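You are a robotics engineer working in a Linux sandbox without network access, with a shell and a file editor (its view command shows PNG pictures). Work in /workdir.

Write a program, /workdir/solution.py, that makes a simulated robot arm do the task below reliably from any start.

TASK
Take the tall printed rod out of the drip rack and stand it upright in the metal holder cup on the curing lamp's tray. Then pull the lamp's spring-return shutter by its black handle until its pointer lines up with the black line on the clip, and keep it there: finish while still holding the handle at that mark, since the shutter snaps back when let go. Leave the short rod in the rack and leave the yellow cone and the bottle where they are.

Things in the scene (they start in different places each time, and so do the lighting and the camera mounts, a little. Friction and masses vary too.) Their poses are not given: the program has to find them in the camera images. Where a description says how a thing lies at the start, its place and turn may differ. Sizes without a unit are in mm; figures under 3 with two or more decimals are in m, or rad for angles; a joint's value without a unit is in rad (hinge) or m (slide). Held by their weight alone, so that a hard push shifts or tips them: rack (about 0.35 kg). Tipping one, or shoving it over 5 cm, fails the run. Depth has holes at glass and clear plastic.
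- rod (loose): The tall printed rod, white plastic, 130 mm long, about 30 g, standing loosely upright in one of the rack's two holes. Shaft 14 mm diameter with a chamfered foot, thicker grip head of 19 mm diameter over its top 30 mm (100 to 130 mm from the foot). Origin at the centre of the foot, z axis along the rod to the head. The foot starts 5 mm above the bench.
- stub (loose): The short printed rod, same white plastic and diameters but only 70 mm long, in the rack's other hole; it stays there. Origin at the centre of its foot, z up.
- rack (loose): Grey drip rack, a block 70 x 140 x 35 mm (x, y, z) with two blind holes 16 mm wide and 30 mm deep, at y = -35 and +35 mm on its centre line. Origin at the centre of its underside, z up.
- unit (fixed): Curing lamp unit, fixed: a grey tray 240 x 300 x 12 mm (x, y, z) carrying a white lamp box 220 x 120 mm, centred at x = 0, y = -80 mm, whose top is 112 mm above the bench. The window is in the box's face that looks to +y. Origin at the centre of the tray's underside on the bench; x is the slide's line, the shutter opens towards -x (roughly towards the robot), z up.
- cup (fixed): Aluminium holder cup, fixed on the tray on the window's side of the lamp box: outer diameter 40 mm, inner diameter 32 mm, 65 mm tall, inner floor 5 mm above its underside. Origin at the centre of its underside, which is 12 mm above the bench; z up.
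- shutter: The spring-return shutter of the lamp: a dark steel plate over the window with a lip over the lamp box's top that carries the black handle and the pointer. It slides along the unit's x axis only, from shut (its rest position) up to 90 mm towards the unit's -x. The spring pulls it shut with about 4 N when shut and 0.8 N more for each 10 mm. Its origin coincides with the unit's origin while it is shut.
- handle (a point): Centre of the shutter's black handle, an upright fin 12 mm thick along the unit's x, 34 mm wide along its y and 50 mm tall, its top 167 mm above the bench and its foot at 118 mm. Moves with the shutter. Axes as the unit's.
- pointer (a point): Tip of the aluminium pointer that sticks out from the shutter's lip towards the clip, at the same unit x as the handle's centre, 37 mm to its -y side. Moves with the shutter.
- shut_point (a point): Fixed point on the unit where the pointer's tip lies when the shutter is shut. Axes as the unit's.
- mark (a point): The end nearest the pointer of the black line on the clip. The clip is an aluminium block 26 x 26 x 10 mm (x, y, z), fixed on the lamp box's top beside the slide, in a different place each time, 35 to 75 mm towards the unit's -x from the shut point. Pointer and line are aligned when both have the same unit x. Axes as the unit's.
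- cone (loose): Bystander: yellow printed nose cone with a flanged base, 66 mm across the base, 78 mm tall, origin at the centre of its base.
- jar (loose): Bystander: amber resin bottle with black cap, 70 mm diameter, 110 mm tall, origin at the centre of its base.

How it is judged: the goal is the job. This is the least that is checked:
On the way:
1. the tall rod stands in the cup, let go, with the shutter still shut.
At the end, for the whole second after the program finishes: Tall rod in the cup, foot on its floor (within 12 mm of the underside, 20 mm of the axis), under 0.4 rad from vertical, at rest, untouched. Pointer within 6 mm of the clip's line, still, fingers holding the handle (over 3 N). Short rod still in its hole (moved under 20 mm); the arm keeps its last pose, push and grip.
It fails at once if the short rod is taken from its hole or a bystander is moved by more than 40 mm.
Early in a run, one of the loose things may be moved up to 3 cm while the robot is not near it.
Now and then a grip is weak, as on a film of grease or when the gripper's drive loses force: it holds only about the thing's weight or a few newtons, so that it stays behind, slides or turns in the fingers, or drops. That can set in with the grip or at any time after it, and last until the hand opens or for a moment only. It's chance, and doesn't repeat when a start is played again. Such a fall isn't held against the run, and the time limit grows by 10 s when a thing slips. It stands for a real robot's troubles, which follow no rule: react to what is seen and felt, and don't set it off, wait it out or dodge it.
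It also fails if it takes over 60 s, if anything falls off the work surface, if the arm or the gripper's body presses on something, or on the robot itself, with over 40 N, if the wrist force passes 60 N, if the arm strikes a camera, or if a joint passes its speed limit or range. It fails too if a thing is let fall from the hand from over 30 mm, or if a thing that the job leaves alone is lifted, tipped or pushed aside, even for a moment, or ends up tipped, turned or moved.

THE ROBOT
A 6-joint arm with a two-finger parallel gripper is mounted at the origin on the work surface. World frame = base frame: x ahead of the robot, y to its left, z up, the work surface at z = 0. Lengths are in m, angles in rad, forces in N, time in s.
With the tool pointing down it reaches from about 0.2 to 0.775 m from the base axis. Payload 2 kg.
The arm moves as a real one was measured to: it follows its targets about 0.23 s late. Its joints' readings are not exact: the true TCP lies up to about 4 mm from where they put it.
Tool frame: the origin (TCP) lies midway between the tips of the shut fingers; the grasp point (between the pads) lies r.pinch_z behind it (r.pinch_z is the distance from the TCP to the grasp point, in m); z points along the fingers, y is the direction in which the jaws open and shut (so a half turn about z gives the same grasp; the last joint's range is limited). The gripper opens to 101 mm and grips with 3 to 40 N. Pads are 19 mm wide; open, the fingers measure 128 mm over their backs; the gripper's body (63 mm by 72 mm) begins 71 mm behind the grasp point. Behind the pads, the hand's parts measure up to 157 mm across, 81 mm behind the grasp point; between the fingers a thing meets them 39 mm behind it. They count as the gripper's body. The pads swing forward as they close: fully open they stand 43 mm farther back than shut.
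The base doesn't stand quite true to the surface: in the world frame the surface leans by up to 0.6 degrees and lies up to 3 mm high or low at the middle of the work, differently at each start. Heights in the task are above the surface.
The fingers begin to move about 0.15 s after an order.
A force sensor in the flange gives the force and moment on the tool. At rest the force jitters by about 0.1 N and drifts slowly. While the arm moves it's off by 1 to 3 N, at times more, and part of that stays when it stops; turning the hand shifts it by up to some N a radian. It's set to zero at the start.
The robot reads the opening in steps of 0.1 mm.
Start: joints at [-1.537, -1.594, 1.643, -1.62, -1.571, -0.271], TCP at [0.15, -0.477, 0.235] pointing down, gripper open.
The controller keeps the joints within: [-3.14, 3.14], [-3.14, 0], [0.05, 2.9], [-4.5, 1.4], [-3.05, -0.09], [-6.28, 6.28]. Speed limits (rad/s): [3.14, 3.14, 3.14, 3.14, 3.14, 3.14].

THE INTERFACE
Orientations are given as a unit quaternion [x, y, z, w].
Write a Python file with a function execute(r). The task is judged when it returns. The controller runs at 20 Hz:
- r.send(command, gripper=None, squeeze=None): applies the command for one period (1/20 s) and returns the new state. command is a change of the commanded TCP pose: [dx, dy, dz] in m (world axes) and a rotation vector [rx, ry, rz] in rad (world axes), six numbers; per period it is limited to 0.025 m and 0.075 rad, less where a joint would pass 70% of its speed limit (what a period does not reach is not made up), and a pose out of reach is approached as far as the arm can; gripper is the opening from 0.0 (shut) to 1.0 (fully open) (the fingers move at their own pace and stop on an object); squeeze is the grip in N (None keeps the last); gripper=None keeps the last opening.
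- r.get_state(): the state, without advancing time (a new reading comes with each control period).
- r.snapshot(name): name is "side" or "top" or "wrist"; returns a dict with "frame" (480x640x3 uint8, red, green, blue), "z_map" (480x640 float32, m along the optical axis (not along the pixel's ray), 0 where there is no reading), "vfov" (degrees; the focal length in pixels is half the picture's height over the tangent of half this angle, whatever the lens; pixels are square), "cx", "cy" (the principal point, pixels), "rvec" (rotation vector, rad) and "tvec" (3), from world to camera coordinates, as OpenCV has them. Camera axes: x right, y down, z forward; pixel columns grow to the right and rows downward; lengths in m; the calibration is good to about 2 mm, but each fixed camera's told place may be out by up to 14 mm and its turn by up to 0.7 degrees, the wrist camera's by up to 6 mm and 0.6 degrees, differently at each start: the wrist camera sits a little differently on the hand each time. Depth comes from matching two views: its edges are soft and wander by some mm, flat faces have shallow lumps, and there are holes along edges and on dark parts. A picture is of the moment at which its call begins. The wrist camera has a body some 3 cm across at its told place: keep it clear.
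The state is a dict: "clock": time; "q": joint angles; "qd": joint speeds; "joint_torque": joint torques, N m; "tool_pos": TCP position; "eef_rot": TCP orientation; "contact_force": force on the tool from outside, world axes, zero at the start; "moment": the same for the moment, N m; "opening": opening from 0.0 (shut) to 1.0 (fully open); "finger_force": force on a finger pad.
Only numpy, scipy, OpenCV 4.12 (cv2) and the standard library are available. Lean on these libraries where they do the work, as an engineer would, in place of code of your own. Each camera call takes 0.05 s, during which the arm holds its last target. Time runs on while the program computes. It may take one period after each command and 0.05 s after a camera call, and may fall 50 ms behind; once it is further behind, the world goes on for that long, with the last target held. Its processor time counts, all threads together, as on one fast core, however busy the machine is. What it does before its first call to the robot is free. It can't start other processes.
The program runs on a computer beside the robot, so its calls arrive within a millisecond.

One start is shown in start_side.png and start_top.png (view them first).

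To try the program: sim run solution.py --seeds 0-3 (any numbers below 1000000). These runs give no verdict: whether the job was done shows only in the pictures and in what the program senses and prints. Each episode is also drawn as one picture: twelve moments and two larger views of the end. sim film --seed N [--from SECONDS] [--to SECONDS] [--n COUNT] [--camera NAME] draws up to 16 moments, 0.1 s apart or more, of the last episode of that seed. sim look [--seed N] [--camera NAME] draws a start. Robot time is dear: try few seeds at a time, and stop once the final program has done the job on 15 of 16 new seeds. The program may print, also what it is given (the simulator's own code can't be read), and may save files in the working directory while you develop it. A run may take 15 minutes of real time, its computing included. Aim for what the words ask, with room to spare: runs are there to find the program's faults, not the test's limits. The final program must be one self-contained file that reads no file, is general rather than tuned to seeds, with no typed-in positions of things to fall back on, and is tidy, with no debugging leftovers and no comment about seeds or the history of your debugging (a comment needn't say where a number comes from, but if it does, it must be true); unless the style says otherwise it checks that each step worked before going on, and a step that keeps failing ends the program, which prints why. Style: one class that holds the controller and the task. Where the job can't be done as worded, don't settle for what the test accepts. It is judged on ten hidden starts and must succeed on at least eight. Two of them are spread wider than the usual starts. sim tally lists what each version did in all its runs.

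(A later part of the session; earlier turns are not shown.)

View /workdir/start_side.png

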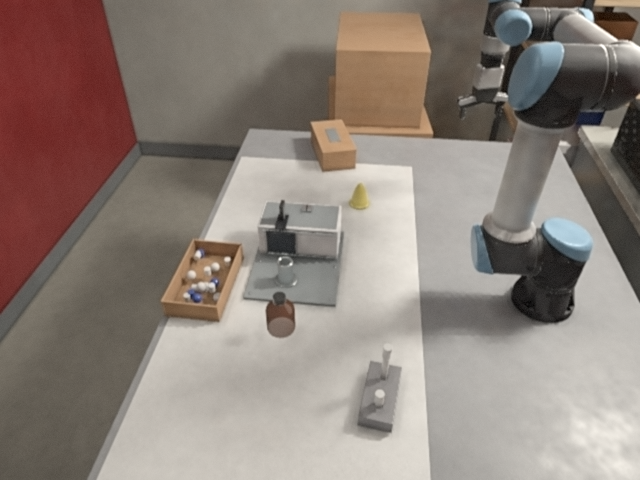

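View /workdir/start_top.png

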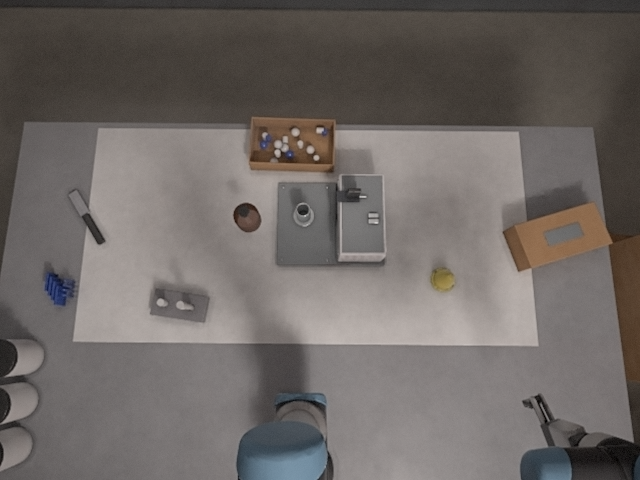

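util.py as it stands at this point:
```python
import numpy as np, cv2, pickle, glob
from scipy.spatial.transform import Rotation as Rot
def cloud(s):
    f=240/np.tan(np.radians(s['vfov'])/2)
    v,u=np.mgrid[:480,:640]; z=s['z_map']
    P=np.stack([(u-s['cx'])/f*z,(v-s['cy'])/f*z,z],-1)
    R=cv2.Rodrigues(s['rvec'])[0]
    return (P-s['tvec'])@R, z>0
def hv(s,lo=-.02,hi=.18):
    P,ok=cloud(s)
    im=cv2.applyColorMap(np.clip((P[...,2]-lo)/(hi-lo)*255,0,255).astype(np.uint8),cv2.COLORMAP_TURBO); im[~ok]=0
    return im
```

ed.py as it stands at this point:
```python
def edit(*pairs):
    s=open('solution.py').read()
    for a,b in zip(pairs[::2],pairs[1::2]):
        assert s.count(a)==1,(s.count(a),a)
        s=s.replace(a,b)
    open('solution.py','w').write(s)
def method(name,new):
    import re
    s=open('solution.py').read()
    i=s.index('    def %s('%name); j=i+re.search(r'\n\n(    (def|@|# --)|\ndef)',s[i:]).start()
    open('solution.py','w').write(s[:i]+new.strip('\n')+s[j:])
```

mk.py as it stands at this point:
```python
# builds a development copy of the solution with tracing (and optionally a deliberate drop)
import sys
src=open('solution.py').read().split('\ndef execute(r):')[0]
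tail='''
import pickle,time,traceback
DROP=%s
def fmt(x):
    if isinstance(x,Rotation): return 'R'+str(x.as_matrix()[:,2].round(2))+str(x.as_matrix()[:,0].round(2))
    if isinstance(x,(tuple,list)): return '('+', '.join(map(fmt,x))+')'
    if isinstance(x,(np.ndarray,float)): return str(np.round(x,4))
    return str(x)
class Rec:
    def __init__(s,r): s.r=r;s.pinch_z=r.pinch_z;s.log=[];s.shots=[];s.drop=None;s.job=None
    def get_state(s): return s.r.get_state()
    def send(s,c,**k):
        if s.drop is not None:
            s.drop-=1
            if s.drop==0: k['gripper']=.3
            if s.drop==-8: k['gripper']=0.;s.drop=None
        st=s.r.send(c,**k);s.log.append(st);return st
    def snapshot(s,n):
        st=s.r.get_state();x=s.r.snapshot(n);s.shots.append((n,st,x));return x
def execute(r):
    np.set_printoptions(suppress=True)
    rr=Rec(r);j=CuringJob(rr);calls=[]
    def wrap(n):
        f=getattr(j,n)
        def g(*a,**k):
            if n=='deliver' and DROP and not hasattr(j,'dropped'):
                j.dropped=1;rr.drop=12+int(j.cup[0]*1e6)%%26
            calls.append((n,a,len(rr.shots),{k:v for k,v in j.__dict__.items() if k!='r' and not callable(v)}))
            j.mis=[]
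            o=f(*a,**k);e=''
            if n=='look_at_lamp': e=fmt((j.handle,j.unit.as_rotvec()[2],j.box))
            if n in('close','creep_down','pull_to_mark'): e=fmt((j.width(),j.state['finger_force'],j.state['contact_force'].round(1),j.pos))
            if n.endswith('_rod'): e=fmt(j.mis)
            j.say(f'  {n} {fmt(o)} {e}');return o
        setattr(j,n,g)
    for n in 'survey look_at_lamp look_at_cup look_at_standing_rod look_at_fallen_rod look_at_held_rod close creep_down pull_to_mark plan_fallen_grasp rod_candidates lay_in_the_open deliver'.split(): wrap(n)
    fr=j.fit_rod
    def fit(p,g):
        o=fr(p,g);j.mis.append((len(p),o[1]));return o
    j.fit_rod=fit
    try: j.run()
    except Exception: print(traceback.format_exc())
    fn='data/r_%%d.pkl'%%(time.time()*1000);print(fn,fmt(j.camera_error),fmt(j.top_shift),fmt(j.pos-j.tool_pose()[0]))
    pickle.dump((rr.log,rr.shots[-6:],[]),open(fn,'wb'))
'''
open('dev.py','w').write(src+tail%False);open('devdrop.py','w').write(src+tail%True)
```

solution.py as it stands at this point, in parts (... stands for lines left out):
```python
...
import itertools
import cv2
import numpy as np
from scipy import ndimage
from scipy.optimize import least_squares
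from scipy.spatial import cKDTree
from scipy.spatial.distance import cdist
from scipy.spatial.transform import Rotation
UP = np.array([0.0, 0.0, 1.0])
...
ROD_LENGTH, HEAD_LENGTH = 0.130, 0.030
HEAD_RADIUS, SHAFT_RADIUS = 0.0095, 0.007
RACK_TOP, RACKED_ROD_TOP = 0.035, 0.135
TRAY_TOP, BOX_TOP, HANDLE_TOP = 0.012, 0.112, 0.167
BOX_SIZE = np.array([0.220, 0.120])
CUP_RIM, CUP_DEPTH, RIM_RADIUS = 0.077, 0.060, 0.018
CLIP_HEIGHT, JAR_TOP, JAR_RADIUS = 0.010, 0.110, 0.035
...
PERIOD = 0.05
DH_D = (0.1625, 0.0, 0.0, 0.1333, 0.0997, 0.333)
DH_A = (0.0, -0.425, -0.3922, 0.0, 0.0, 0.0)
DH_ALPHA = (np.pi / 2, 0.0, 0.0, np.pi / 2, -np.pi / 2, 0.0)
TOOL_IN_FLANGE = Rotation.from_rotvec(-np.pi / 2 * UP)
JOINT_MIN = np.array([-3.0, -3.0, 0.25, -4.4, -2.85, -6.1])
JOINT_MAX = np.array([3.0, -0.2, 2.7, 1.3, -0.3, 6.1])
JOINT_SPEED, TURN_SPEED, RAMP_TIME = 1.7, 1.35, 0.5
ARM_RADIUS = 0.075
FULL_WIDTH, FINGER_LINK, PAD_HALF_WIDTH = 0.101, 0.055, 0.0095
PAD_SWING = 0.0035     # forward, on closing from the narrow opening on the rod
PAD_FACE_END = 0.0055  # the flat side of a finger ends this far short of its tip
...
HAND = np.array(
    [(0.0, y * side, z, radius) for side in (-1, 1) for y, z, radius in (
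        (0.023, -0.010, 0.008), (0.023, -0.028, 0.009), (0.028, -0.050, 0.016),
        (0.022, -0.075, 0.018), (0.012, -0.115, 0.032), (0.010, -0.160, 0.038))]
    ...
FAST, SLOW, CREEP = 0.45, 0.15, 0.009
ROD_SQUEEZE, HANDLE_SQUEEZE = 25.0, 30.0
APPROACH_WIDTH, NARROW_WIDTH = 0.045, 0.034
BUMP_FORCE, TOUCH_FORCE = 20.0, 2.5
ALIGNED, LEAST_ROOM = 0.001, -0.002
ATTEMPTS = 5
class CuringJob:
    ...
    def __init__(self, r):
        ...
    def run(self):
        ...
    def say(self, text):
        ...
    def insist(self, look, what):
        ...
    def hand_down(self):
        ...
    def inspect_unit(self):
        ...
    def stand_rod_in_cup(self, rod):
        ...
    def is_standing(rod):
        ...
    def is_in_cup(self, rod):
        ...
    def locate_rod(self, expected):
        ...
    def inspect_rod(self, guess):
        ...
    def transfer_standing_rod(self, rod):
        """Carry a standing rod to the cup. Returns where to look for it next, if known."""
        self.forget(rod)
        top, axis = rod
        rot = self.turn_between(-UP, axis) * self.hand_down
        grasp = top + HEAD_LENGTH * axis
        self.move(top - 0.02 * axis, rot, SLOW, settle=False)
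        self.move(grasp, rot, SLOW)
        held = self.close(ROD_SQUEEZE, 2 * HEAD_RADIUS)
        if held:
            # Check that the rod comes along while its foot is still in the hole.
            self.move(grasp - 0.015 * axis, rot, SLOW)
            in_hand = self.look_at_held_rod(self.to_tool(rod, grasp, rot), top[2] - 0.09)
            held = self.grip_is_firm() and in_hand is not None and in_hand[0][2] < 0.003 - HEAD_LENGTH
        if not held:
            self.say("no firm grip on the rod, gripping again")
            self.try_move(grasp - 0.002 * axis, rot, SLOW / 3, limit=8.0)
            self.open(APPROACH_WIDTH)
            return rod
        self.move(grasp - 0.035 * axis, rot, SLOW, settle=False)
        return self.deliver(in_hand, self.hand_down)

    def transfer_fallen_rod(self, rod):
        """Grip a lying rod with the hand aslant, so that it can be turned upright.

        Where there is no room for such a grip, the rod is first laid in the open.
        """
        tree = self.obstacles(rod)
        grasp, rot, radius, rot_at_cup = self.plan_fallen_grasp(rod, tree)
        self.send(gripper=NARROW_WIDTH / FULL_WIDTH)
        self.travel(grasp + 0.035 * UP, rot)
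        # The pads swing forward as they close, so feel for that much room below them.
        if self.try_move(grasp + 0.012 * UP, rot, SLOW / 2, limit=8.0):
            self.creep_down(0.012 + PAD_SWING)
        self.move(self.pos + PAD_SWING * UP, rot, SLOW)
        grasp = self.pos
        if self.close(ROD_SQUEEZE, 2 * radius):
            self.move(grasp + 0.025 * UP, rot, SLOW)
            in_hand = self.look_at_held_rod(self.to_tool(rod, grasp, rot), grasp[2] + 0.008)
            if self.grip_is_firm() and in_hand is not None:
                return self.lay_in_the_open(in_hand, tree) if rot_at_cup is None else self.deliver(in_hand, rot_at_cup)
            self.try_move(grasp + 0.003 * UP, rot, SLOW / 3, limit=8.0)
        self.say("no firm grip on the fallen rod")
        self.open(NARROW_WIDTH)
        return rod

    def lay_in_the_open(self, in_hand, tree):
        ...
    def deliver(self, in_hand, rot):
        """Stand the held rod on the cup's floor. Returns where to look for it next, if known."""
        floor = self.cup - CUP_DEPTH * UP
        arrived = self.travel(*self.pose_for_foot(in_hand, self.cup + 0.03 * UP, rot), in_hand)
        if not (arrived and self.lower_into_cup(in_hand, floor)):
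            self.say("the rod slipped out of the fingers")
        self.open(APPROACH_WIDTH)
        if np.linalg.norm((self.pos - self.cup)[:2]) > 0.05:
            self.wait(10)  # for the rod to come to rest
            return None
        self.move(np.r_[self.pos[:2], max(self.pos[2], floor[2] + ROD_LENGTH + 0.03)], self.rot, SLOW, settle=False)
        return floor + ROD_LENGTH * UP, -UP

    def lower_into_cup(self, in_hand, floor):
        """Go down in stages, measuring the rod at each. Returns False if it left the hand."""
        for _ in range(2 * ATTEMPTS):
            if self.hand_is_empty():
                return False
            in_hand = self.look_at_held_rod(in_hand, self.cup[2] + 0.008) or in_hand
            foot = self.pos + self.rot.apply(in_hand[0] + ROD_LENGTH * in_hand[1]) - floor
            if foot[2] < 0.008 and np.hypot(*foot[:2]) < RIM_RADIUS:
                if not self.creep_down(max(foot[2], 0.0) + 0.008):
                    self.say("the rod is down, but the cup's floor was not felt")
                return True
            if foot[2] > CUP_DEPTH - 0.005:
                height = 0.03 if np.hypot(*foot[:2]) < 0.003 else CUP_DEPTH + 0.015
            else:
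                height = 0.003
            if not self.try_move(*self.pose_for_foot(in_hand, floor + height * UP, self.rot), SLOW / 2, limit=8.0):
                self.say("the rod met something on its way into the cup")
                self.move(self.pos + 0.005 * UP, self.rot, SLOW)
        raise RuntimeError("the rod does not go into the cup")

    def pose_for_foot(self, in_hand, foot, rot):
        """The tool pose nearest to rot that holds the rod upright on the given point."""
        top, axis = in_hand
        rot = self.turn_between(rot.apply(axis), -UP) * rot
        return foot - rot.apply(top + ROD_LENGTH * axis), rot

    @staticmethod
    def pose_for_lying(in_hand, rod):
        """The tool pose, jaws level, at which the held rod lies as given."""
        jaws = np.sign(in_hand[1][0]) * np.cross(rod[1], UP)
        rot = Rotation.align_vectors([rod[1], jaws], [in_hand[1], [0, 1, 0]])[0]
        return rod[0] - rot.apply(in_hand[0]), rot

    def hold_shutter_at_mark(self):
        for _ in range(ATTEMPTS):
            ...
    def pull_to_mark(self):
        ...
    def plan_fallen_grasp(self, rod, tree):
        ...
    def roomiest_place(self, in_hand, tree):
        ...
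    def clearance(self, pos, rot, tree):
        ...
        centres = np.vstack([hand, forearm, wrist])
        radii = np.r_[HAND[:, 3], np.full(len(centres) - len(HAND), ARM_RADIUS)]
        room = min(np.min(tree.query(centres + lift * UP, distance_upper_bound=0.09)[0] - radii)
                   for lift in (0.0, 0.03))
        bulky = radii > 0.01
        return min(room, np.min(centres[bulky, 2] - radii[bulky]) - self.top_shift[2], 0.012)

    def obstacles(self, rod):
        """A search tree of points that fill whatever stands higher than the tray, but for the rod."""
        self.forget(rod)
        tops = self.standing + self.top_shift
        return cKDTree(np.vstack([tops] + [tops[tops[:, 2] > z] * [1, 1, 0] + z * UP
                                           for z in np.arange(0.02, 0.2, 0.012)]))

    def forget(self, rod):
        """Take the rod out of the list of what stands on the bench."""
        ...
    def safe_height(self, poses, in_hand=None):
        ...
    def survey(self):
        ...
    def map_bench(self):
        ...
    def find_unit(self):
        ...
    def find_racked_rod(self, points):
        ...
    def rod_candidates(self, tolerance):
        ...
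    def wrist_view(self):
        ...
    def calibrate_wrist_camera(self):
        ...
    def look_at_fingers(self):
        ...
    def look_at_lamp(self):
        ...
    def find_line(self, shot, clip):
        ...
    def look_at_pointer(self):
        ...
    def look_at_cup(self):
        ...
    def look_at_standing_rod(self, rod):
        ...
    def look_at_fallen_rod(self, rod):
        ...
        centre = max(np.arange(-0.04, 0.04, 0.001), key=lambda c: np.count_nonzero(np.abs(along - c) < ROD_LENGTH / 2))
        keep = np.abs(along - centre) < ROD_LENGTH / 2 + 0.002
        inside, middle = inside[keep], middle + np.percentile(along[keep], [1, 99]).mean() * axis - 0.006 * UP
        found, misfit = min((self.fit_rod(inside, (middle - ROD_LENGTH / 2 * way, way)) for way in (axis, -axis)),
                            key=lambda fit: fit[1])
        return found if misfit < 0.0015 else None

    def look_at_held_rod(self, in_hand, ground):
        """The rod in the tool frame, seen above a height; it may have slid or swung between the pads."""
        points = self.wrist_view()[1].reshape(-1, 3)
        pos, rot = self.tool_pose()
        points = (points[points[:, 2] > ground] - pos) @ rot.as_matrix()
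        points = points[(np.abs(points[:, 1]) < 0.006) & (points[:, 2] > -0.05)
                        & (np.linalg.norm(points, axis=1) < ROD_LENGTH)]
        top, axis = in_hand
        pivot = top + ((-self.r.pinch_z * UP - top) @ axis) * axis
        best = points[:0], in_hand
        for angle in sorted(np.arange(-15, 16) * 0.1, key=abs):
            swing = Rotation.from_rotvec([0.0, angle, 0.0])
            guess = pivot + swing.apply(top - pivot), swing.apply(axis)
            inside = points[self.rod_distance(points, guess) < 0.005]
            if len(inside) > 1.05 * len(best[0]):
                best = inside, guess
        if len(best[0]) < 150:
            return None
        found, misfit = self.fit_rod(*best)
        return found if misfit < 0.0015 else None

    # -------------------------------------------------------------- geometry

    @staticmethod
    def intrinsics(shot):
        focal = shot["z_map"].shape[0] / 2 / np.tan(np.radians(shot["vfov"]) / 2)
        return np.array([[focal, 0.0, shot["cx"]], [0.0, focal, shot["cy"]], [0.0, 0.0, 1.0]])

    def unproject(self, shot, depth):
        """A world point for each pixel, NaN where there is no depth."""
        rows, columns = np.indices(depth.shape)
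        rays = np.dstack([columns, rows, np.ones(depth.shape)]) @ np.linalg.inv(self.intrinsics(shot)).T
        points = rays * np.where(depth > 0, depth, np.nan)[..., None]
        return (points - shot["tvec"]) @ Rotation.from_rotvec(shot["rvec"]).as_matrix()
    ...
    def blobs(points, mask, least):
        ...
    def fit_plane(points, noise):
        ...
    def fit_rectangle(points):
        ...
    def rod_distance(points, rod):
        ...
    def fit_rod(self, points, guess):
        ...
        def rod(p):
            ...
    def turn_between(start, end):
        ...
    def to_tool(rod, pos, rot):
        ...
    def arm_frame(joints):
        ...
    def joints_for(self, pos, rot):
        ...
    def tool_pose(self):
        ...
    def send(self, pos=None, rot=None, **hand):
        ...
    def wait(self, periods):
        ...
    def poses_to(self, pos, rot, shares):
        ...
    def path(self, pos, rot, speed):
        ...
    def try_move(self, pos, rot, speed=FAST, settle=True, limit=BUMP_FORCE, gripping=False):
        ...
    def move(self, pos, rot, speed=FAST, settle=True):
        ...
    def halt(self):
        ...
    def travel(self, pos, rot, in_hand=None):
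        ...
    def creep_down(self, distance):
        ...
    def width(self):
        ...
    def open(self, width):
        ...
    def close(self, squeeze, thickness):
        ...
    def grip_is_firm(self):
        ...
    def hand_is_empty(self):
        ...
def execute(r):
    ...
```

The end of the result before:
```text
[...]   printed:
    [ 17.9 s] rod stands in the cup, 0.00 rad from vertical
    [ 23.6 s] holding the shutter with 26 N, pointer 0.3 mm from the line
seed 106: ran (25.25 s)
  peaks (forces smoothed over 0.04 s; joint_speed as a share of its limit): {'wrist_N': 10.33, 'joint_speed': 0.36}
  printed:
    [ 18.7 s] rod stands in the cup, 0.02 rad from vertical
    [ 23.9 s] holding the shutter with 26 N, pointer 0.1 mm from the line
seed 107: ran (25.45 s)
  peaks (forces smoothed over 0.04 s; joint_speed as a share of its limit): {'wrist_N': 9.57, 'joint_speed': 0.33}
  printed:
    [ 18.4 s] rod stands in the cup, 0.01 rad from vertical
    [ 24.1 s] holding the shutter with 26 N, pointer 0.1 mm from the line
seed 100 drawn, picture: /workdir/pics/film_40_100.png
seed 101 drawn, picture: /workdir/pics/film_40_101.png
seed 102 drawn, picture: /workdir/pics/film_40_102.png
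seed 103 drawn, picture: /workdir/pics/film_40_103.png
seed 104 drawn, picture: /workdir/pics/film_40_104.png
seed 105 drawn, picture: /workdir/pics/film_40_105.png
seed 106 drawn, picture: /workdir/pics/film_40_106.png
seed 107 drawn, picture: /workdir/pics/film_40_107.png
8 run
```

```bash
cd /workdir; sim film --seed 102 --from 17 --to 33 --n 16 --camera wrist; cp "$(ls -t pics/*102* | head -1)" pics/a.png
```

View /workdir/pics/a.png

```text
picture: /workdir/pics/part_0_102.png
```

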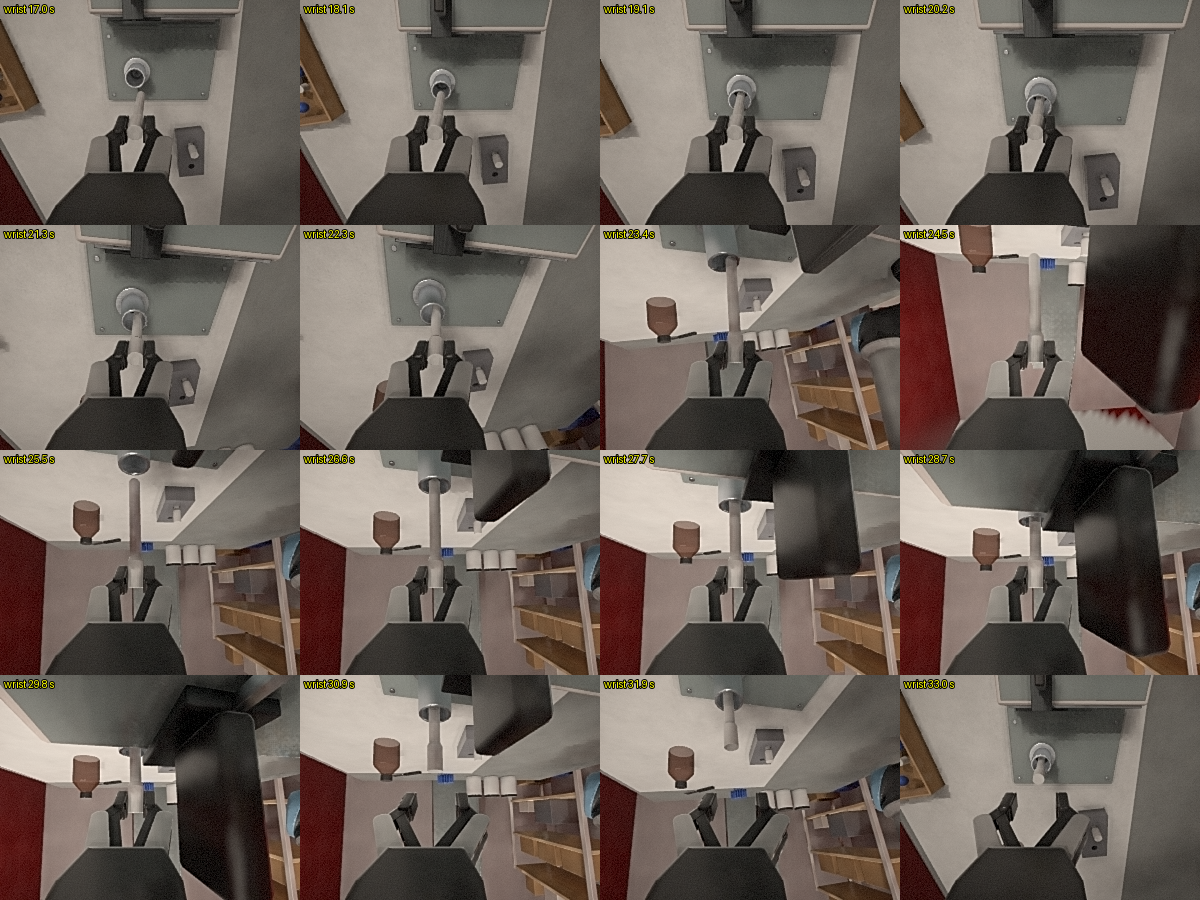

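```bash
cd /workdir; sed -i 's/rr.shots\[-6:\],\[\]/rr.shots[-16:],calls/' mk.py; sed -i "s/{k:v for k,v in j.__dict__.items() if k!='r' and not callable(v)}/{k:v for k,v in j.__dict__.items() if k not in('r','scene') and not callable(v)}/" mk.py; python3 mk.py; sim run dev.py --seeds 102 | cut -c1-200 | grep 'held\|data/\|cup\|lamp'
cat > v.py <<'E'
from util import *
log,shots,calls=pickle.load(open(sorted(glob.glob('data/r_*'))[-1],'rb'))
from solution import *
ims=[]
for n,a,i,d in calls:
  if n!='look_at_held_rod': continue
  t=d['state']['clock'];x=min(shots,key=lambda s:abs(s[1]['clock']-t))
  class F:
    pinch_z=.015
    def get_state(s): return x[1]
    def snapshot(s,n): return x[2]
  j=CuringJob(F());j.__dict__.update(d)
  P=j.wrist_view()[1].reshape(-1,3);p,R=j.tool_pose();P=(P[P[:,2]>a[1]]-p)@R.as_matrix();P=P[(abs(P[:,1])<.006)&(np.linalg.norm(P,axis=1)<.13)&(P[:,2]>-.05)]
  im=np.full((600,540,3),255,np.uint8)
  def put(P,c): im[np.clip(160+P[:,2]*3000,0,599).astype(int),np.clip(140+P[:,0]*3000,0,539).astype(int)]=c
  put(P,0);fr=j.fit_rod
  def fit(p,g): put(p,(0,0,255));print(g);return fr(p,g)
  j.fit_rod=fit;j.look_at_held_rod(*a);ims.append(im)
cv2.imwrite('pics/a.png',np.hstack(ims[:4]))
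E
python3 v.py
```

View /workdir/pics/a.png

```text
    [  2.7 s]   look_at_lamp [ 0.4671 -0.2266  0.1207] ([ 0.5197 -0.181   0.1672], -0.0977, [ 0.4727 -0.1985  0.1128])
    [  4.0 s]   look_at_cup [ 0.5379 -0.0446  0.0776] 
    [  8.9 s]   look_at_held_rod ([ 0.0001 -0.0001 -0.0295], [-0.004  -0.0025  1.    ]) ((1895, 0.0004))
    [ 11.6 s]   look_at_held_rod ([ 0.0001 -0.     -0.0294], [-0.0034 -0.0055  1.    ]) ((1938, 0.0004))
    [ 13.3 s]   look_at_held_rod ([ 0.0001  0.0003 -0.0294], [-0.0051 -0.0042  1.    ]) ((1809, 0.0004))
    [ 14.6 s]   look_at_held_rod ([-0.0107 -0.0024 -0.0204], [0.9885 0.0204 0.1502]) ((2575, 0.0014))
    [ 15.8 s] the rod met something on its way into the cup
    [ 16.4 s]   look_at_held_rod None ((2554, 0.002))
    [ 18.4 s]   look_at_held_rod ([-0.0095  0.0003 -0.0213], [ 0.8449 -0.0295  0.5341]) ((4582, 0.0005))
    [ 19.8 s]   look_at_held_rod ([-0.0092  0.0002 -0.0211], [ 0.8445 -0.0283  0.5348]) ((4702, 0.0005))
    [ 21.2 s]   look_at_held_rod ([-0.0093  0.0002 -0.0212], [ 0.8444 -0.0271  0.5351]) ((3708, 0.0005))
    [ 22.4 s]   look_at_held_rod ([-0.0093  0.0004 -0.0211], [ 0.8448 -0.0319  0.5341]) ((2785, 0.0005))
    [ 27.7 s] rod stands in the cup, 0.02 rad from vertical
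    [ 29.0 s]   look_at_lamp [ 0.4671 -0.2269  0.1206] ([ 0.5194 -0.1815  0.1673], -0.0985, [ 0.4727 -0.1993  0.1127])
    data/r_1799215353195.pkl [ 0.0021 -0.0002  0.0059] [-0.0088 -0.0104  0.0002] [-0.0009  0.0001 -0.0004]
(array([-1.55459165e-19,  2.15230381e-17, -3.00000000e-02]), array([-6.21344786e-19,  6.26186368e-19,  1.00000000e+00]))
(array([ 1.25405876e-04, -5.84452230e-05, -2.94543675e-02]), array([-0.00400335, -0.00249335,  0.99998888]))
(array([ 1.39664606e-04, -2.70299115e-05, -2.94351600e-02]), array([-0.00342939, -0.00552695,  0.99997885]))
(array([-0.01417356,  0.00026542, -0.01751975]), array([ 0.98456547, -0.00416038,  0.17496723]))
(array([-0.01066143, -0.00238772, -0.02036278]), array([0.98845186, 0.02036264, 0.15016087]))
(array([-0.00965295, -0.00238772, -0.02361412]), array([0.89992855, 0.02036264, 0.43556166]))
(array([-0.00945674,  0.00025514, -0.02131638]), array([ 0.84492929, -0.02952146,  0.5340627 ]))
(array([-0.00920533,  0.00023112, -0.02113386]), array([ 0.84449692, -0.0283413 ,  0.53480998]))
(array([-0.00931758,  0.00021708, -0.02121114]), array([ 0.84437372, -0.02710985,  0.53506828]))
```

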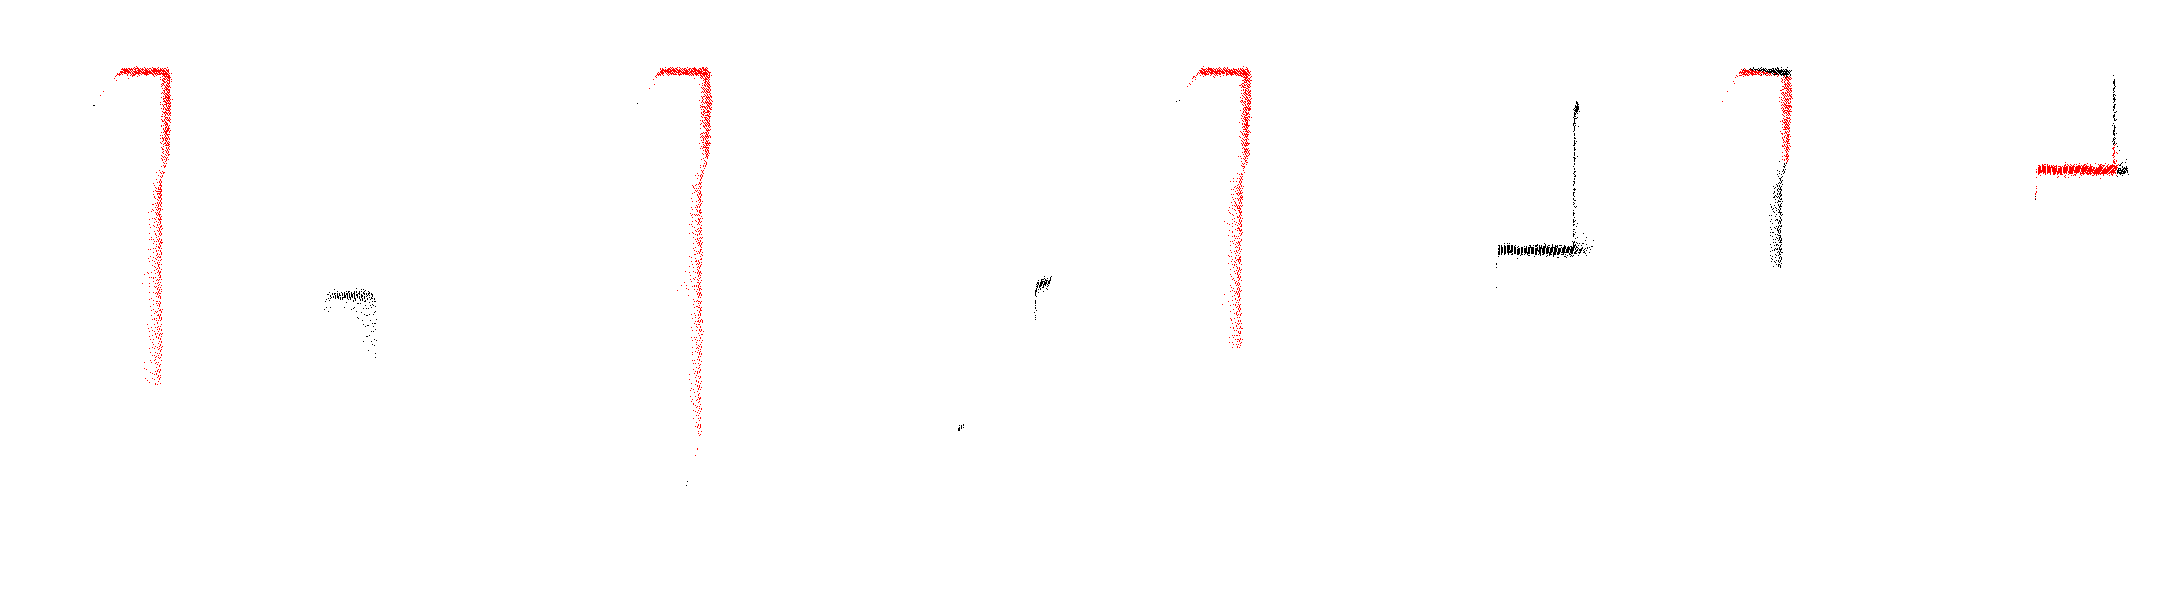

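```bash
cd /workdir; python3 - <<'E'
from ed import *
method('look_at_held_rod','''
    def look_at_held_rod(self, in_hand, ground):
        """The rod in the tool frame, seen above a height; it may have slid or swung between the pads."""
        world = self.wrist_view()[1]
        pos, rot = self.tool_pose()
        local = (world - pos) @ rot.as_matrix()
        between = ((world[..., 2] > ground) & (np.abs(local[..., 1]) < 0.006) & (local[..., 2] > -0.05)
                   & (np.linalg.norm(local, axis=-1) < ROD_LENGTH))
        pinch = -self.r.pinch_z * UP
        # Going outward from the pads, whatever lies beyond a gap is not the rod.
        points = local[between]
        distance = np.linalg.norm(points - pinch, axis=1)
        shells = np.arange(0.025, 0.16, 0.01)
        gaps = shells[:-1][np.histogram(distance, shells)[0] < 5]
        points = points[distance < np.min(gaps, initial=np.inf)]
        top, axis = in_hand
        pivot = top + ((pinch - top) @ axis) * axis
        best = points[:0], in_hand
        for angle in sorted(np.arange(-15, 16) * 0.1, key=abs):
            swing = Rotation.from_rotvec([0.0, angle, 0.0])
            guess = pivot + swing.apply(top - pivot), swing.apply(axis)
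            inside = points[self.rod_distance(points, guess) < 0.005]
            if len(inside) > 1.05 * len(best[0]):
                best = inside, guess
        if len(best[0]) < 150:
            return None
        found, misfit = self.fit_rod(*best)
        return found if misfit < 0.0011 else None
''')
method('lower_into_cup','''
    def lower_into_cup(self, in_hand, floor):
        """Go down in stages, measuring the rod at each. Returns False if it left the hand."""
        for _ in range(2 * ATTEMPTS):
            if self.hand_is_empty():
                return False
            in_hand = self.look_at_held_rod(in_hand, self.cup[2] + 0.008) or in_hand
            foot = self.pos + self.rot.apply(in_hand[0] + ROD_LENGTH * in_hand[1]) - floor
            off_axis = np.hypot(*foot[:2])
            if foot[2] < CUP_DEPTH - 0.005 and off_axis < RIM_RADIUS:
                if foot[2] < 0.008:
                    if not self.creep_down(max(foot[2], 0.0) + 0.008):
                        self.say("the rod is down, but the cup's floor was not felt")
                    return True
                pos, rot = self.pos - (foot[2] - 0.003) * UP, self.rot
            else:
                height = 0.03 if off_axis < 0.003 else CUP_DEPTH + 0.015
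                pos, rot = self.pose_for_foot(in_hand, floor + height * UP, self.rot)
                if (rot * self.rot.inv()).magnitude() > 0.15:
                    self.say("the rod has turned in the fingers")
                    room, rot = self.roomiest_place(in_hand, self.obstacles())
                    if room < LEAST_ROOM:
                        raise RuntimeError("no room for the hand to hold the turned rod over the cup")
                    self.travel(*self.pose_for_foot(in_hand, self.cup + 0.03 * UP, rot), in_hand)
                    continue
            if not self.try_move(pos, rot, SLOW / 2, limit=8.0):
                self.say("the rod met something on its way into the cup")
                self.move(self.pos + 0.005 * UP, self.rot, SLOW)
        raise RuntimeError("the rod does not go into the cup")
''')
edit('''    def obstacles(self, rod):
        """A search tree of points that fill whatever stands higher than the tray, but for the rod."""
        self.forget(rod)
''','''    def obstacles(self):
        """A search tree of points that fill whatever stands higher than the tray."""
''','''        tree = self.obstacles(rod)
''','''        self.forget(rod)
        tree = self.obstacles()
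''')
E
python3 mk.py; sim run dev.py --seeds 102,6 | cut -c1-200 | grep -v 'lamp\|survey\|standing\|data/\|drawn';  sim run devdrop.py --seeds 16-18 | cut -c1-200 | grep -v 'lamp\|survey\|standing\|data/\|drawn\|look_at_cup\|pull_to'
```

```text
seed 102: ran (24.67 s, 0.12 s of it while the program computed)
  peaks (forces smoothed over 0.04 s; joint_speed as a share of its limit): {'wrist_N': 10.36, 'joint_speed': 0.41}
  printed:
    [  4.1 s]   look_at_cup [ 0.5381 -0.0448  0.0775] 
    [  8.3 s]   close True (0.0172, 22.0319, [ 0.3 -0.1  3.5], [0.4244 0.2237 0.1073])
    [  9.1 s]   look_at_held_rod ([ 0.0001 -0.0001 -0.0295], [-0.0017 -0.0047  1.    ]) ((1896, 0.0004))
    [ 11.8 s]   look_at_held_rod ([ 0.     -0.0002 -0.0295], [-0.0013  0.0004  1.    ]) ((1924, 0.0003))
    [ 13.6 s]   look_at_held_rod ([ 0.     -0.0001 -0.0294], [-0.0012 -0.0065  1.    ]) ((1802, 0.0003))
    [ 14.8 s]   look_at_held_rod ([ 0.0001  0.0001 -0.0294], [-0.0018  0.0003  1.    ]) ((1613, 0.0004))
    [ 15.8 s]   creep_down True (0.0172, 22.1693, [-0.5  0.4  3.9], [ 0.538  -0.0449  0.1178])
    [ 17.0 s]   deliver ([ 0.5381 -0.0448  0.1475], [-0. -0. -1.]) 
    [ 18.1 s] rod stands in the cup, 0.01 rad from vertical
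    [ 21.2 s]   close True (0.0113, 27.1665, [2.3 0.4 1.4], [ 0.5195 -0.1817  0.1372])
    [ 23.3 s] holding the shutter with 27 N, pointer 0.3 mm from the line
    [ 23.3 s]   pull_to_mark True (0.0113, 26.9425, [ 8.6 -0.7 -0.7], [ 0.4711 -0.1769  0.1372])
seed 6: ran (25.35 s)
  peaks (forces smoothed over 0.04 s; joint_speed as a share of its limit): {'wrist_N': 8.7, 'joint_speed': 0.36}
  printed:
    [  4.3 s]   look_at_cup [ 0.6677 -0.0515  0.0814] 
    [  8.4 s]   close True (0.0172, 21.8062, [ 0.2 -0.3  4. ], [0.5222 0.1904 0.1111])
    [  9.2 s]   look_at_held_rod ([-0.     -0.0002 -0.0294], [0.0066 0.0027 1.    ]) ((2195, 0.0003))
    [ 11.9 s]   look_at_held_rod ([ 0.0002 -0.0002 -0.0292], [ 0.0018 -0.0008  1.    ]) ((2240, 0.0003))
    [ 13.7 s]   look_at_held_rod ([ 0.0002 -0.0003 -0.0293], [0.0004 0.0046 1.    ]) ((2074, 0.0004))
    [ 14.9 s]   look_at_held_rod ([ 0.0002 -0.0004 -0.0292], [-0.0004  0.0067  1.    ]) ((1874, 0.0003))
    [ 15.9 s]   creep_down True (0.0172, 22.5381, [-0.1 -0.3  3.3], [ 0.6676 -0.0513  0.1215])
    [ 17.1 s]   deliver ([ 0.6677 -0.0515  0.1514], [-0. -0. -1.]) 
    [ 18.9 s] rod stands in the cup, 0.02 rad from vertical
    [ 22.0 s]   close True (0.0113, 27.0549, [-5.1  0.6  4.6], [ 0.6796 -0.1872  0.141 ])
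    [ 24.1 s] holding the shutter with 26 N, pointer 0.2 mm from the line
    [ 24.1 s]   pull_to_mark True (0.0113, 26.4408, [ 8.5 -1.8  1.5], [ 0.6426 -0.1849  0.141 ])
2 run
seed 16: ran (43.28 s, 0.23 s of it while the program computed)
  peaks (forces smoothed over 0.04 s; joint_speed as a share of its limit): {'wrist_N': 8.57, 'joint_speed': 0.43}
  printed:
    [  9.2 s]   close True (0.0172, 22.2777, [-1.  -0.1  2.9], [0.3181 0.3837 0.1096])
    [ 10.1 s]   look_at_held_rod ([-0.0001 -0.0006 -0.0293], [0.0103 0.0019 0.9999]) ((2177, 0.0003))
    [ 13.4 s] the rod slipped out of the fingers
    [ 14.1 s]   deliver ([ 0.5893 -0.1249  0.1531], [-0. -0. -1.]) 
    [ 15.1 s] searching the bench for the rod
    [ 15.3 s]   rod_candidates (([ 0.4988 -0.0217  0.0198], [-0.2617  0.964  -0.0473])) 
    [ 16.9 s]   look_at_fallen_rod ([ 0.4968 -0.0122  0.016 ], [-0.2771  0.9605 -0.0259]) ((2215, 0.0006), (2215, 0.0008))
    [ 17.0 s]   look_at_fallen_rod ([ 0.497  -0.0121  0.0162], [-0.2803  0.9595 -0.0284]) ((2241, 0.0006), (2241, 0.0008))
    [ 17.2 s]   plan_fallen_grasp ([0.4925 0.0035 0.0145], R[-0.19  0.66 -0.73][-0.2   0.7   0.69], 0.0095, R[ 0.05  0.71 -0.71][-0.05 -0.71 -0.71]) 
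    [ 23.7 s]   creep_down False (0.034, 0.0, [0.4 4.8 2.6], [0.4925 0.0035 0.011 ])
    [ 24.7 s]   close True (0.0159, 23.1619, [-0.4  5.2  3. ], [0.4925 0.0035 0.0145])
    [ 25.6 s]   look_at_held_rod ([-0.0162 -0.0002 -0.0133], [ 0.6909 -0.0092  0.7229]) ((4037, 0.0005))
    [ 29.8 s]   look_at_held_rod ([-0.0159  0.0001 -0.0127], [ 0.705  -0.0135  0.7091]) ((3944, 0.0005))
    [ 31.6 s]   look_at_held_rod ([-0.016   0.0001 -0.0128], [ 0.7051 -0.0119  0.709 ]) ((3178, 0.0005))
    [ 32.7 s]   look_at_held_rod ([-0.0158  0.     -0.0128], [ 0.7028 -0.0114  0.7113]) ((2459, 0.0005))
    [ 33.9 s]   creep_down True (0.0159, 23.2712, [-1.6  1.3  2.2], [ 0.5891 -0.1271  0.1307])
    [ 35.0 s]   deliver ([ 0.5893 -0.1249  0.1531], [-0. -0. -1.]) 
    [ 36.9 s] rod stands in the cup, 0.01 rad from vertical
    [ 40.2 s]   close True (0.0113, 27.7332, [1.2 0.2 1.2], [ 0.6486 -0.2807  0.1433])
    [ 42.0 s] holding the shutter with 27 N, pointer 0.8 mm from the line
seed 17: ran (46.33 s, 0.18 s of it while the program computed)
  peaks (forces smoothed over 0.04 s; joint_speed as a share of its limit): {'wrist_N': 13.1, 'joint_speed': 0.45}
  printed:
    [  8.2 s]   close True (0.0172, 22.2248, [ 0.5 -0.2  3.8], [0.4434 0.2057 0.1106])
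    [  9.0 s]   look_at_held_rod ([ 0.0001 -0.0002 -0.0297], [-0.0065  0.0008  1.    ]) ((2113, 0.0003))
    [ 11.7 s] the rod slipped out of the fingers
    [ 12.4 s]   deliver ([ 0.5093 -0.1065  0.1498], [-0. -0. -1.]) 
    [ 13.3 s] searching the bench for the rod
    [ 13.6 s]   rod_candidates () 
    [ 16.0 s]   rod_candidates (([ 0.493  -0.0895  0.0294], [-0.0801  0.9899 -0.1171])) 
    [ 18.5 s]   look_at_fallen_rod ([ 0.4947 -0.0858  0.0266], [-0.1052  0.9912 -0.0807]) ((2212, 0.0006), (2212, 0.0009))
    [ 18.7 s]   look_at_fallen_rod ([ 0.4947 -0.0858  0.0266], [-0.1028  0.9917 -0.0771]) ((2223, 0.0006), (2223, 0.0009))
    [ 18.8 s]   plan_fallen_grasp ([ 0.4899 -0.0397  0.0219], R[-0.04  0.43 -0.9 ][-0.09  0.9   0.43], 0.007, R[ 0.78  0.37 -0.5 ][-0.45 -0.22 -0.87]) 
    [ 25.8 s]   creep_down False (0.034, 0.0, [-0.3 -2.5 -0.2], [ 0.4899 -0.0397  0.0184])
    [ 26.8 s]   close True (0.0115, 22.0831, [-0.4 -2.7  2.3], [ 0.4899 -0.0397  0.0219])
    [ 27.8 s]   look_at_held_rod ([-0.0414 -0.0001 -0.0239], [0.8623 0.0009 0.5064]) ((4888, 0.0005))
    [ 31.7 s]   look_at_held_rod ([-0.0414 -0.0002 -0.0239], [0.8642 0.0026 0.5031]) ((4698, 0.0005))
    [ 33.5 s]   look_at_held_rod ([-0.0414  0.     -0.0239], [ 0.8646 -0.0009  0.5025]) ((3413, 0.0005))
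    [ 34.8 s]   look_at_held_rod ([-0.0416 -0.     -0.0239], [ 0.8665 -0.0024  0.4992]) ((2361, 0.0006))
    [ 36.0 s]   creep_down True (0.0115, 21.8998, [ 1.1 -0.8  5.2], [ 0.5093 -0.1066  0.0996])
    [ 37.5 s]   deliver ([ 0.5093 -0.1065  0.1498], [-0. -0. -1.]) 
    [ 39.9 s] rod stands in the cup, 0.01 rad from vertical
    [ 43.1 s]   close True (0.0113, 27.2471, [4.7 0.  1.5], [ 0.5163 -0.2393  0.1393])
    [ 45.0 s] holding the shutter with 27 N, pointer 0.9 mm from the line
seed 18: ran (22.6 s, 0.05 s of it while the program computed)
  peaks (forces smoothed over 0.04 s; joint_speed as a share of its limit): {'wrist_N': 8.71, 'joint_speed': 0.42}
  printed:
    [  8.6 s]   close True (0.0172, 22.1554, [1.  0.4 3.6], [0.3827 0.2174 0.1093])
    [  9.4 s]   look_at_held_rod ([ 0.0001 -0.0005 -0.0295], [-0.0012 -0.0005  1.    ]) ((2137, 0.0004))
    [ 12.2 s]   look_at_held_rod None ()
    [ 13.9 s] the rod slipped out of the fingers
    [ 14.9 s]   deliver ([0.6335 0.051  0.1522], [-0. -0. -1.]) 
    [ 16.0 s] rod stands in the cup, 0.05 rad from vertical
    [ 19.2 s]   close True (0.0113, 26.9193, [-1.7  1.3  2.8], [ 0.6407 -0.0882  0.1424])
    [ 21.2 s] holding the shutter with 27 N, pointer 0.4 mm from the line
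3 run
```

```bash
cd /workdir; sim run solution.py --seeds 200-207 | grep -v 'printed\|drawn' | sed 's/(forces.*limit)//'; sim run solution.py --seeds 208-215 | grep -v 'printed\|drawn' | sed 's/(forces.*limit)//'
python3 - <<'E'
import cv2,glob,numpy as np
ims=[]
for s in range(200,216):
  f=glob.glob(f'pics/film_*_{s}.png')
  if not f: print('none',s);continue
  a=cv2.imread(f[-1]);im=np.hstack([a[775:1025,190:370],a[775:1025,690:1090]]);cv2.putText(im,str(s),(3,15),0,.5,(0,255,255));ims.append(im)
while len(ims)%4: ims.append(ims[0]*0)
cv2.imwrite('pics/a.png',np.vstack([np.hstack(ims[i:i+4]) for i in range(0,len(ims),4)]))
E
```

View /workdir/pics/a.png

```text
seed 200: ran (26.45 s)
  peaks : {'wrist_N': 11.81, 'joint_speed': 0.4}
    [ 19.6 s] rod stands in the cup, 0.03 rad from vertical
    [ 25.1 s] holding the shutter with 26 N, pointer 0.0 mm from the line
seed 201: ran (23.35 s)
  peaks : {'wrist_N': 10.41, 'joint_speed': 0.36}
    [ 17.2 s] rod stands in the cup, 0.01 rad from vertical
    [ 22.1 s] holding the shutter with 27 N, pointer 0.3 mm from the line
seed 202: ran (26.4 s)
  peaks : {'wrist_N': 11.25, 'joint_speed': 0.34}
    [ 19.4 s] rod stands in the cup, 0.01 rad from vertical
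    [ 25.1 s] holding the shutter with 28 N, pointer 0.1 mm from the line
seed 203: ran (25.65 s)
  peaks : {'wrist_N': 11.63, 'joint_speed': 0.41}
    [ 18.7 s] rod stands in the cup, 0.01 rad from vertical
    [ 24.4 s] holding the shutter with 26 N, pointer 0.1 mm from the line
seed 204: ran (25.4 s)
  peaks : {'wrist_N': 10.99, 'joint_speed': 0.42}
    [ 18.2 s] rod stands in the cup, 0.00 rad from vertical
    [ 24.1 s] holding the shutter with 26 N, pointer 0.0 mm from the line
seed 205: ran (25.5 s)
  peaks : {'wrist_N': 13.74, 'joint_speed': 0.44}
    [ 18.6 s] rod stands in the cup, 0.01 rad from vertical
    [ 24.2 s] holding the shutter with 27 N, pointer 0.3 mm from the line
seed 206: ran (30.6 s)
  peaks : {'wrist_N': 8.51, 'joint_speed': 0.38}
    [  9.0 s] no firm grip on the rod, gripping again
    [ 24.0 s] rod stands in the cup, 0.01 rad from vertical
    [ 29.3 s] holding the shutter with 27 N, pointer 0.1 mm from the line
seed 207: ran (24.25 s)
  peaks : {'wrist_N': 10.78, 'joint_speed': 0.36}
    [ 17.7 s] rod stands in the cup, 0.01 rad from vertical
    [ 22.9 s] holding the shutter with 26 N, pointer 0.0 mm from the line
8 run
seed 208: ran (24.7 s, 0.05 s of it while the program computed)
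  peaks : {'wrist_N': 9.61, 'joint_speed': 0.34}
    [ 18.6 s] rod stands in the cup, 0.01 rad from vertical
    [ 23.4 s] holding the shutter with 27 N, pointer 0.5 mm from the line
seed 209: ran (25.85 s)
  peaks : {'wrist_N': 10.42, 'joint_speed': 0.43}
    [ 18.6 s] rod stands in the cup, 0.01 rad from vertical
    [ 24.6 s] holding the shutter with 27 N, pointer 0.0 mm from the line
seed 210: ran (26.2 s)
  peaks : {'wrist_N': 10.5, 'joint_speed': 0.37}
    [ 19.1 s] rod stands in the cup, 0.02 rad from vertical
    [ 24.9 s] holding the shutter with 26 N, pointer 0.1 mm from the line
seed 211: ran (24.65 s)
  peaks : {'wrist_N': 9.79, 'joint_speed': 0.35}
    [ 17.7 s] rod stands in the cup, 0.02 rad from vertical
    [ 23.4 s] holding the shutter with 27 N, pointer 0.0 mm from the line
seed 212: ran (25.35 s)
  peaks : {'wrist_N': 12.43, 'joint_speed': 0.34}
    [ 18.3 s] rod stands in the cup, 0.01 rad from vertical
    [ 24.1 s] holding the shutter with 27 N, pointer 0.2 mm from the line
seed 213: ran (25.65 s)
  peaks : {'wrist_N': 12.88, 'joint_speed': 0.42}
    [ 18.8 s] rod stands in the cup, 0.01 rad from vertical
    [ 24.4 s] holding the shutter with 26 N, pointer 0.1 mm from the line
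seed 214: ran (25.7 s)
  peaks : {'wrist_N': 12.44, 'joint_speed': 0.31}
    [ 18.8 s] rod stands in the cup, 0.00 rad from vertical
    [ 24.4 s] holding the shutter with 28 N, pointer 0.2 mm from the line
seed 215: ran (26.0 s)
  peaks : {'wrist_N': 9.99, 'joint_speed': 0.3}
    [ 19.2 s] rod stands in the cup, 0.01 rad from vertical
    [ 24.7 s] holding the shutter with 26 N, pointer 0.0 mm from the line
8 run
```

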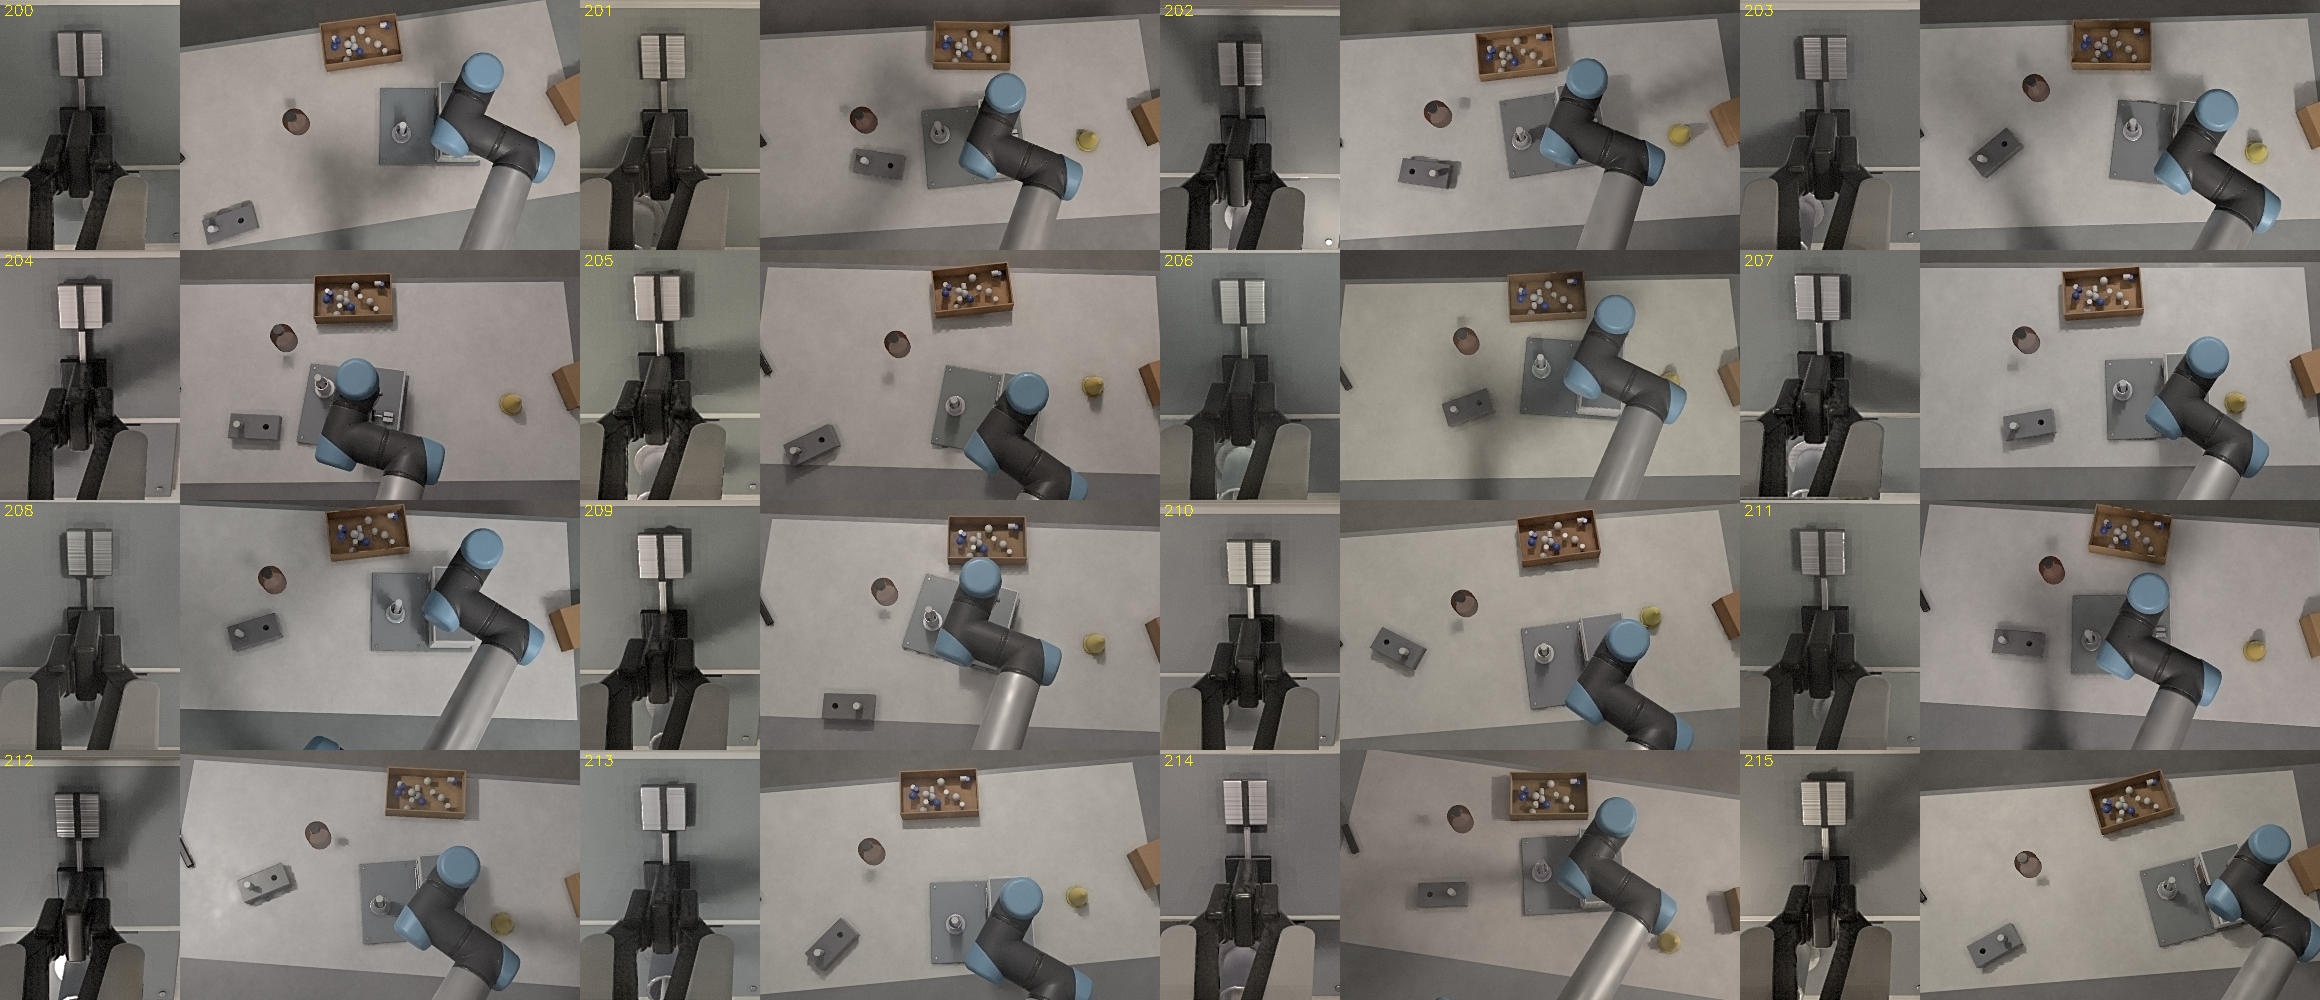

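```bash
cd /workdir; sim tally; mkdir -p dev; for f in *.py; do [ $f != solution.py ] && mv $f dev/; done; rm -rf data __pycache__; grep -n -i 'seed\|pickle\|debug\|#DROP' solution.py; for m in $(grep -oP 'def \K\w+' solution.py) $(grep -oP '\b[A-Z][A-Z_]{2,}\b' solution.py|sort -u); do [ $(grep -cw $m solution.py) -lt 2 ] && echo once: $m; done; wc -l solution.py; ls
```

```text
versions 1-1: 8 runs
version 2, proto.py: 3 runs, on seeds 0-2; peak wrist force 3 N, highest fall 0 mm, largest shift of a thing to be left alone 1 mm
version 3, dev.py: 3 runs, on seeds 0-2; peak wrist force 16 N, highest fall 0 mm, largest shift of a thing to be left alone 0 mm
version 4, devdrop.py: 4 runs, on seeds 3-6; peak wrist force 17 N, highest fall 68 mm, largest shift of a thing to be left alone 1 mm
version 5, devdrop.py: 5 runs, on seeds 4-8; peak wrist force 60 N, highest fall 68 mm, largest shift of a thing to be left alone 0 mm
version 6, devdrop.py: 3 runs, on seeds 5,9-10; peak wrist force 14 N, highest fall 85 mm, largest shift of a thing to be left alone 1 mm
version 7, devlay.py: 2 runs, on seeds 7,11; peak wrist force 10 N, highest fall 66 mm, largest shift of a thing to be left alone 0 mm
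version 8, devlean.py: 4 runs, on seeds 12-15; peak wrist force 12 N, highest fall 1 mm, largest shift of a thing to be left alone 0 mm
version 9, solution.py: 8 runs, on seeds 100-107; peak wrist force 13 N, highest fall 0 mm, largest shift of a thing to be left alone 2 mm
version 10, dev.py: 1 runs, on seeds 102; peak wrist force 12 N, highest fall 0 mm, largest shift of a thing to be left alone 0 mm
version 11, dev.py: 2 runs, on seeds 6,102; peak wrist force 10 N, highest fall 0 mm, largest shift of a thing to be left alone 0 mm
version 12, devdrop.py: 3 runs, on seeds 16-18; peak wrist force 13 N, highest fall 68 mm, largest shift of a thing to be left alone 0 mm
version 13, solution.py as it stands: 16 runs, on seeds 200-215; peak wrist force 14 N, highest fall 0 mm, largest shift of a thing to be left alone 0 mm
once: __init__
once: execute
once: INTER_LINEAR
907 solution.py
dev
pics
solution.py
start_side.png
start_top.png
```

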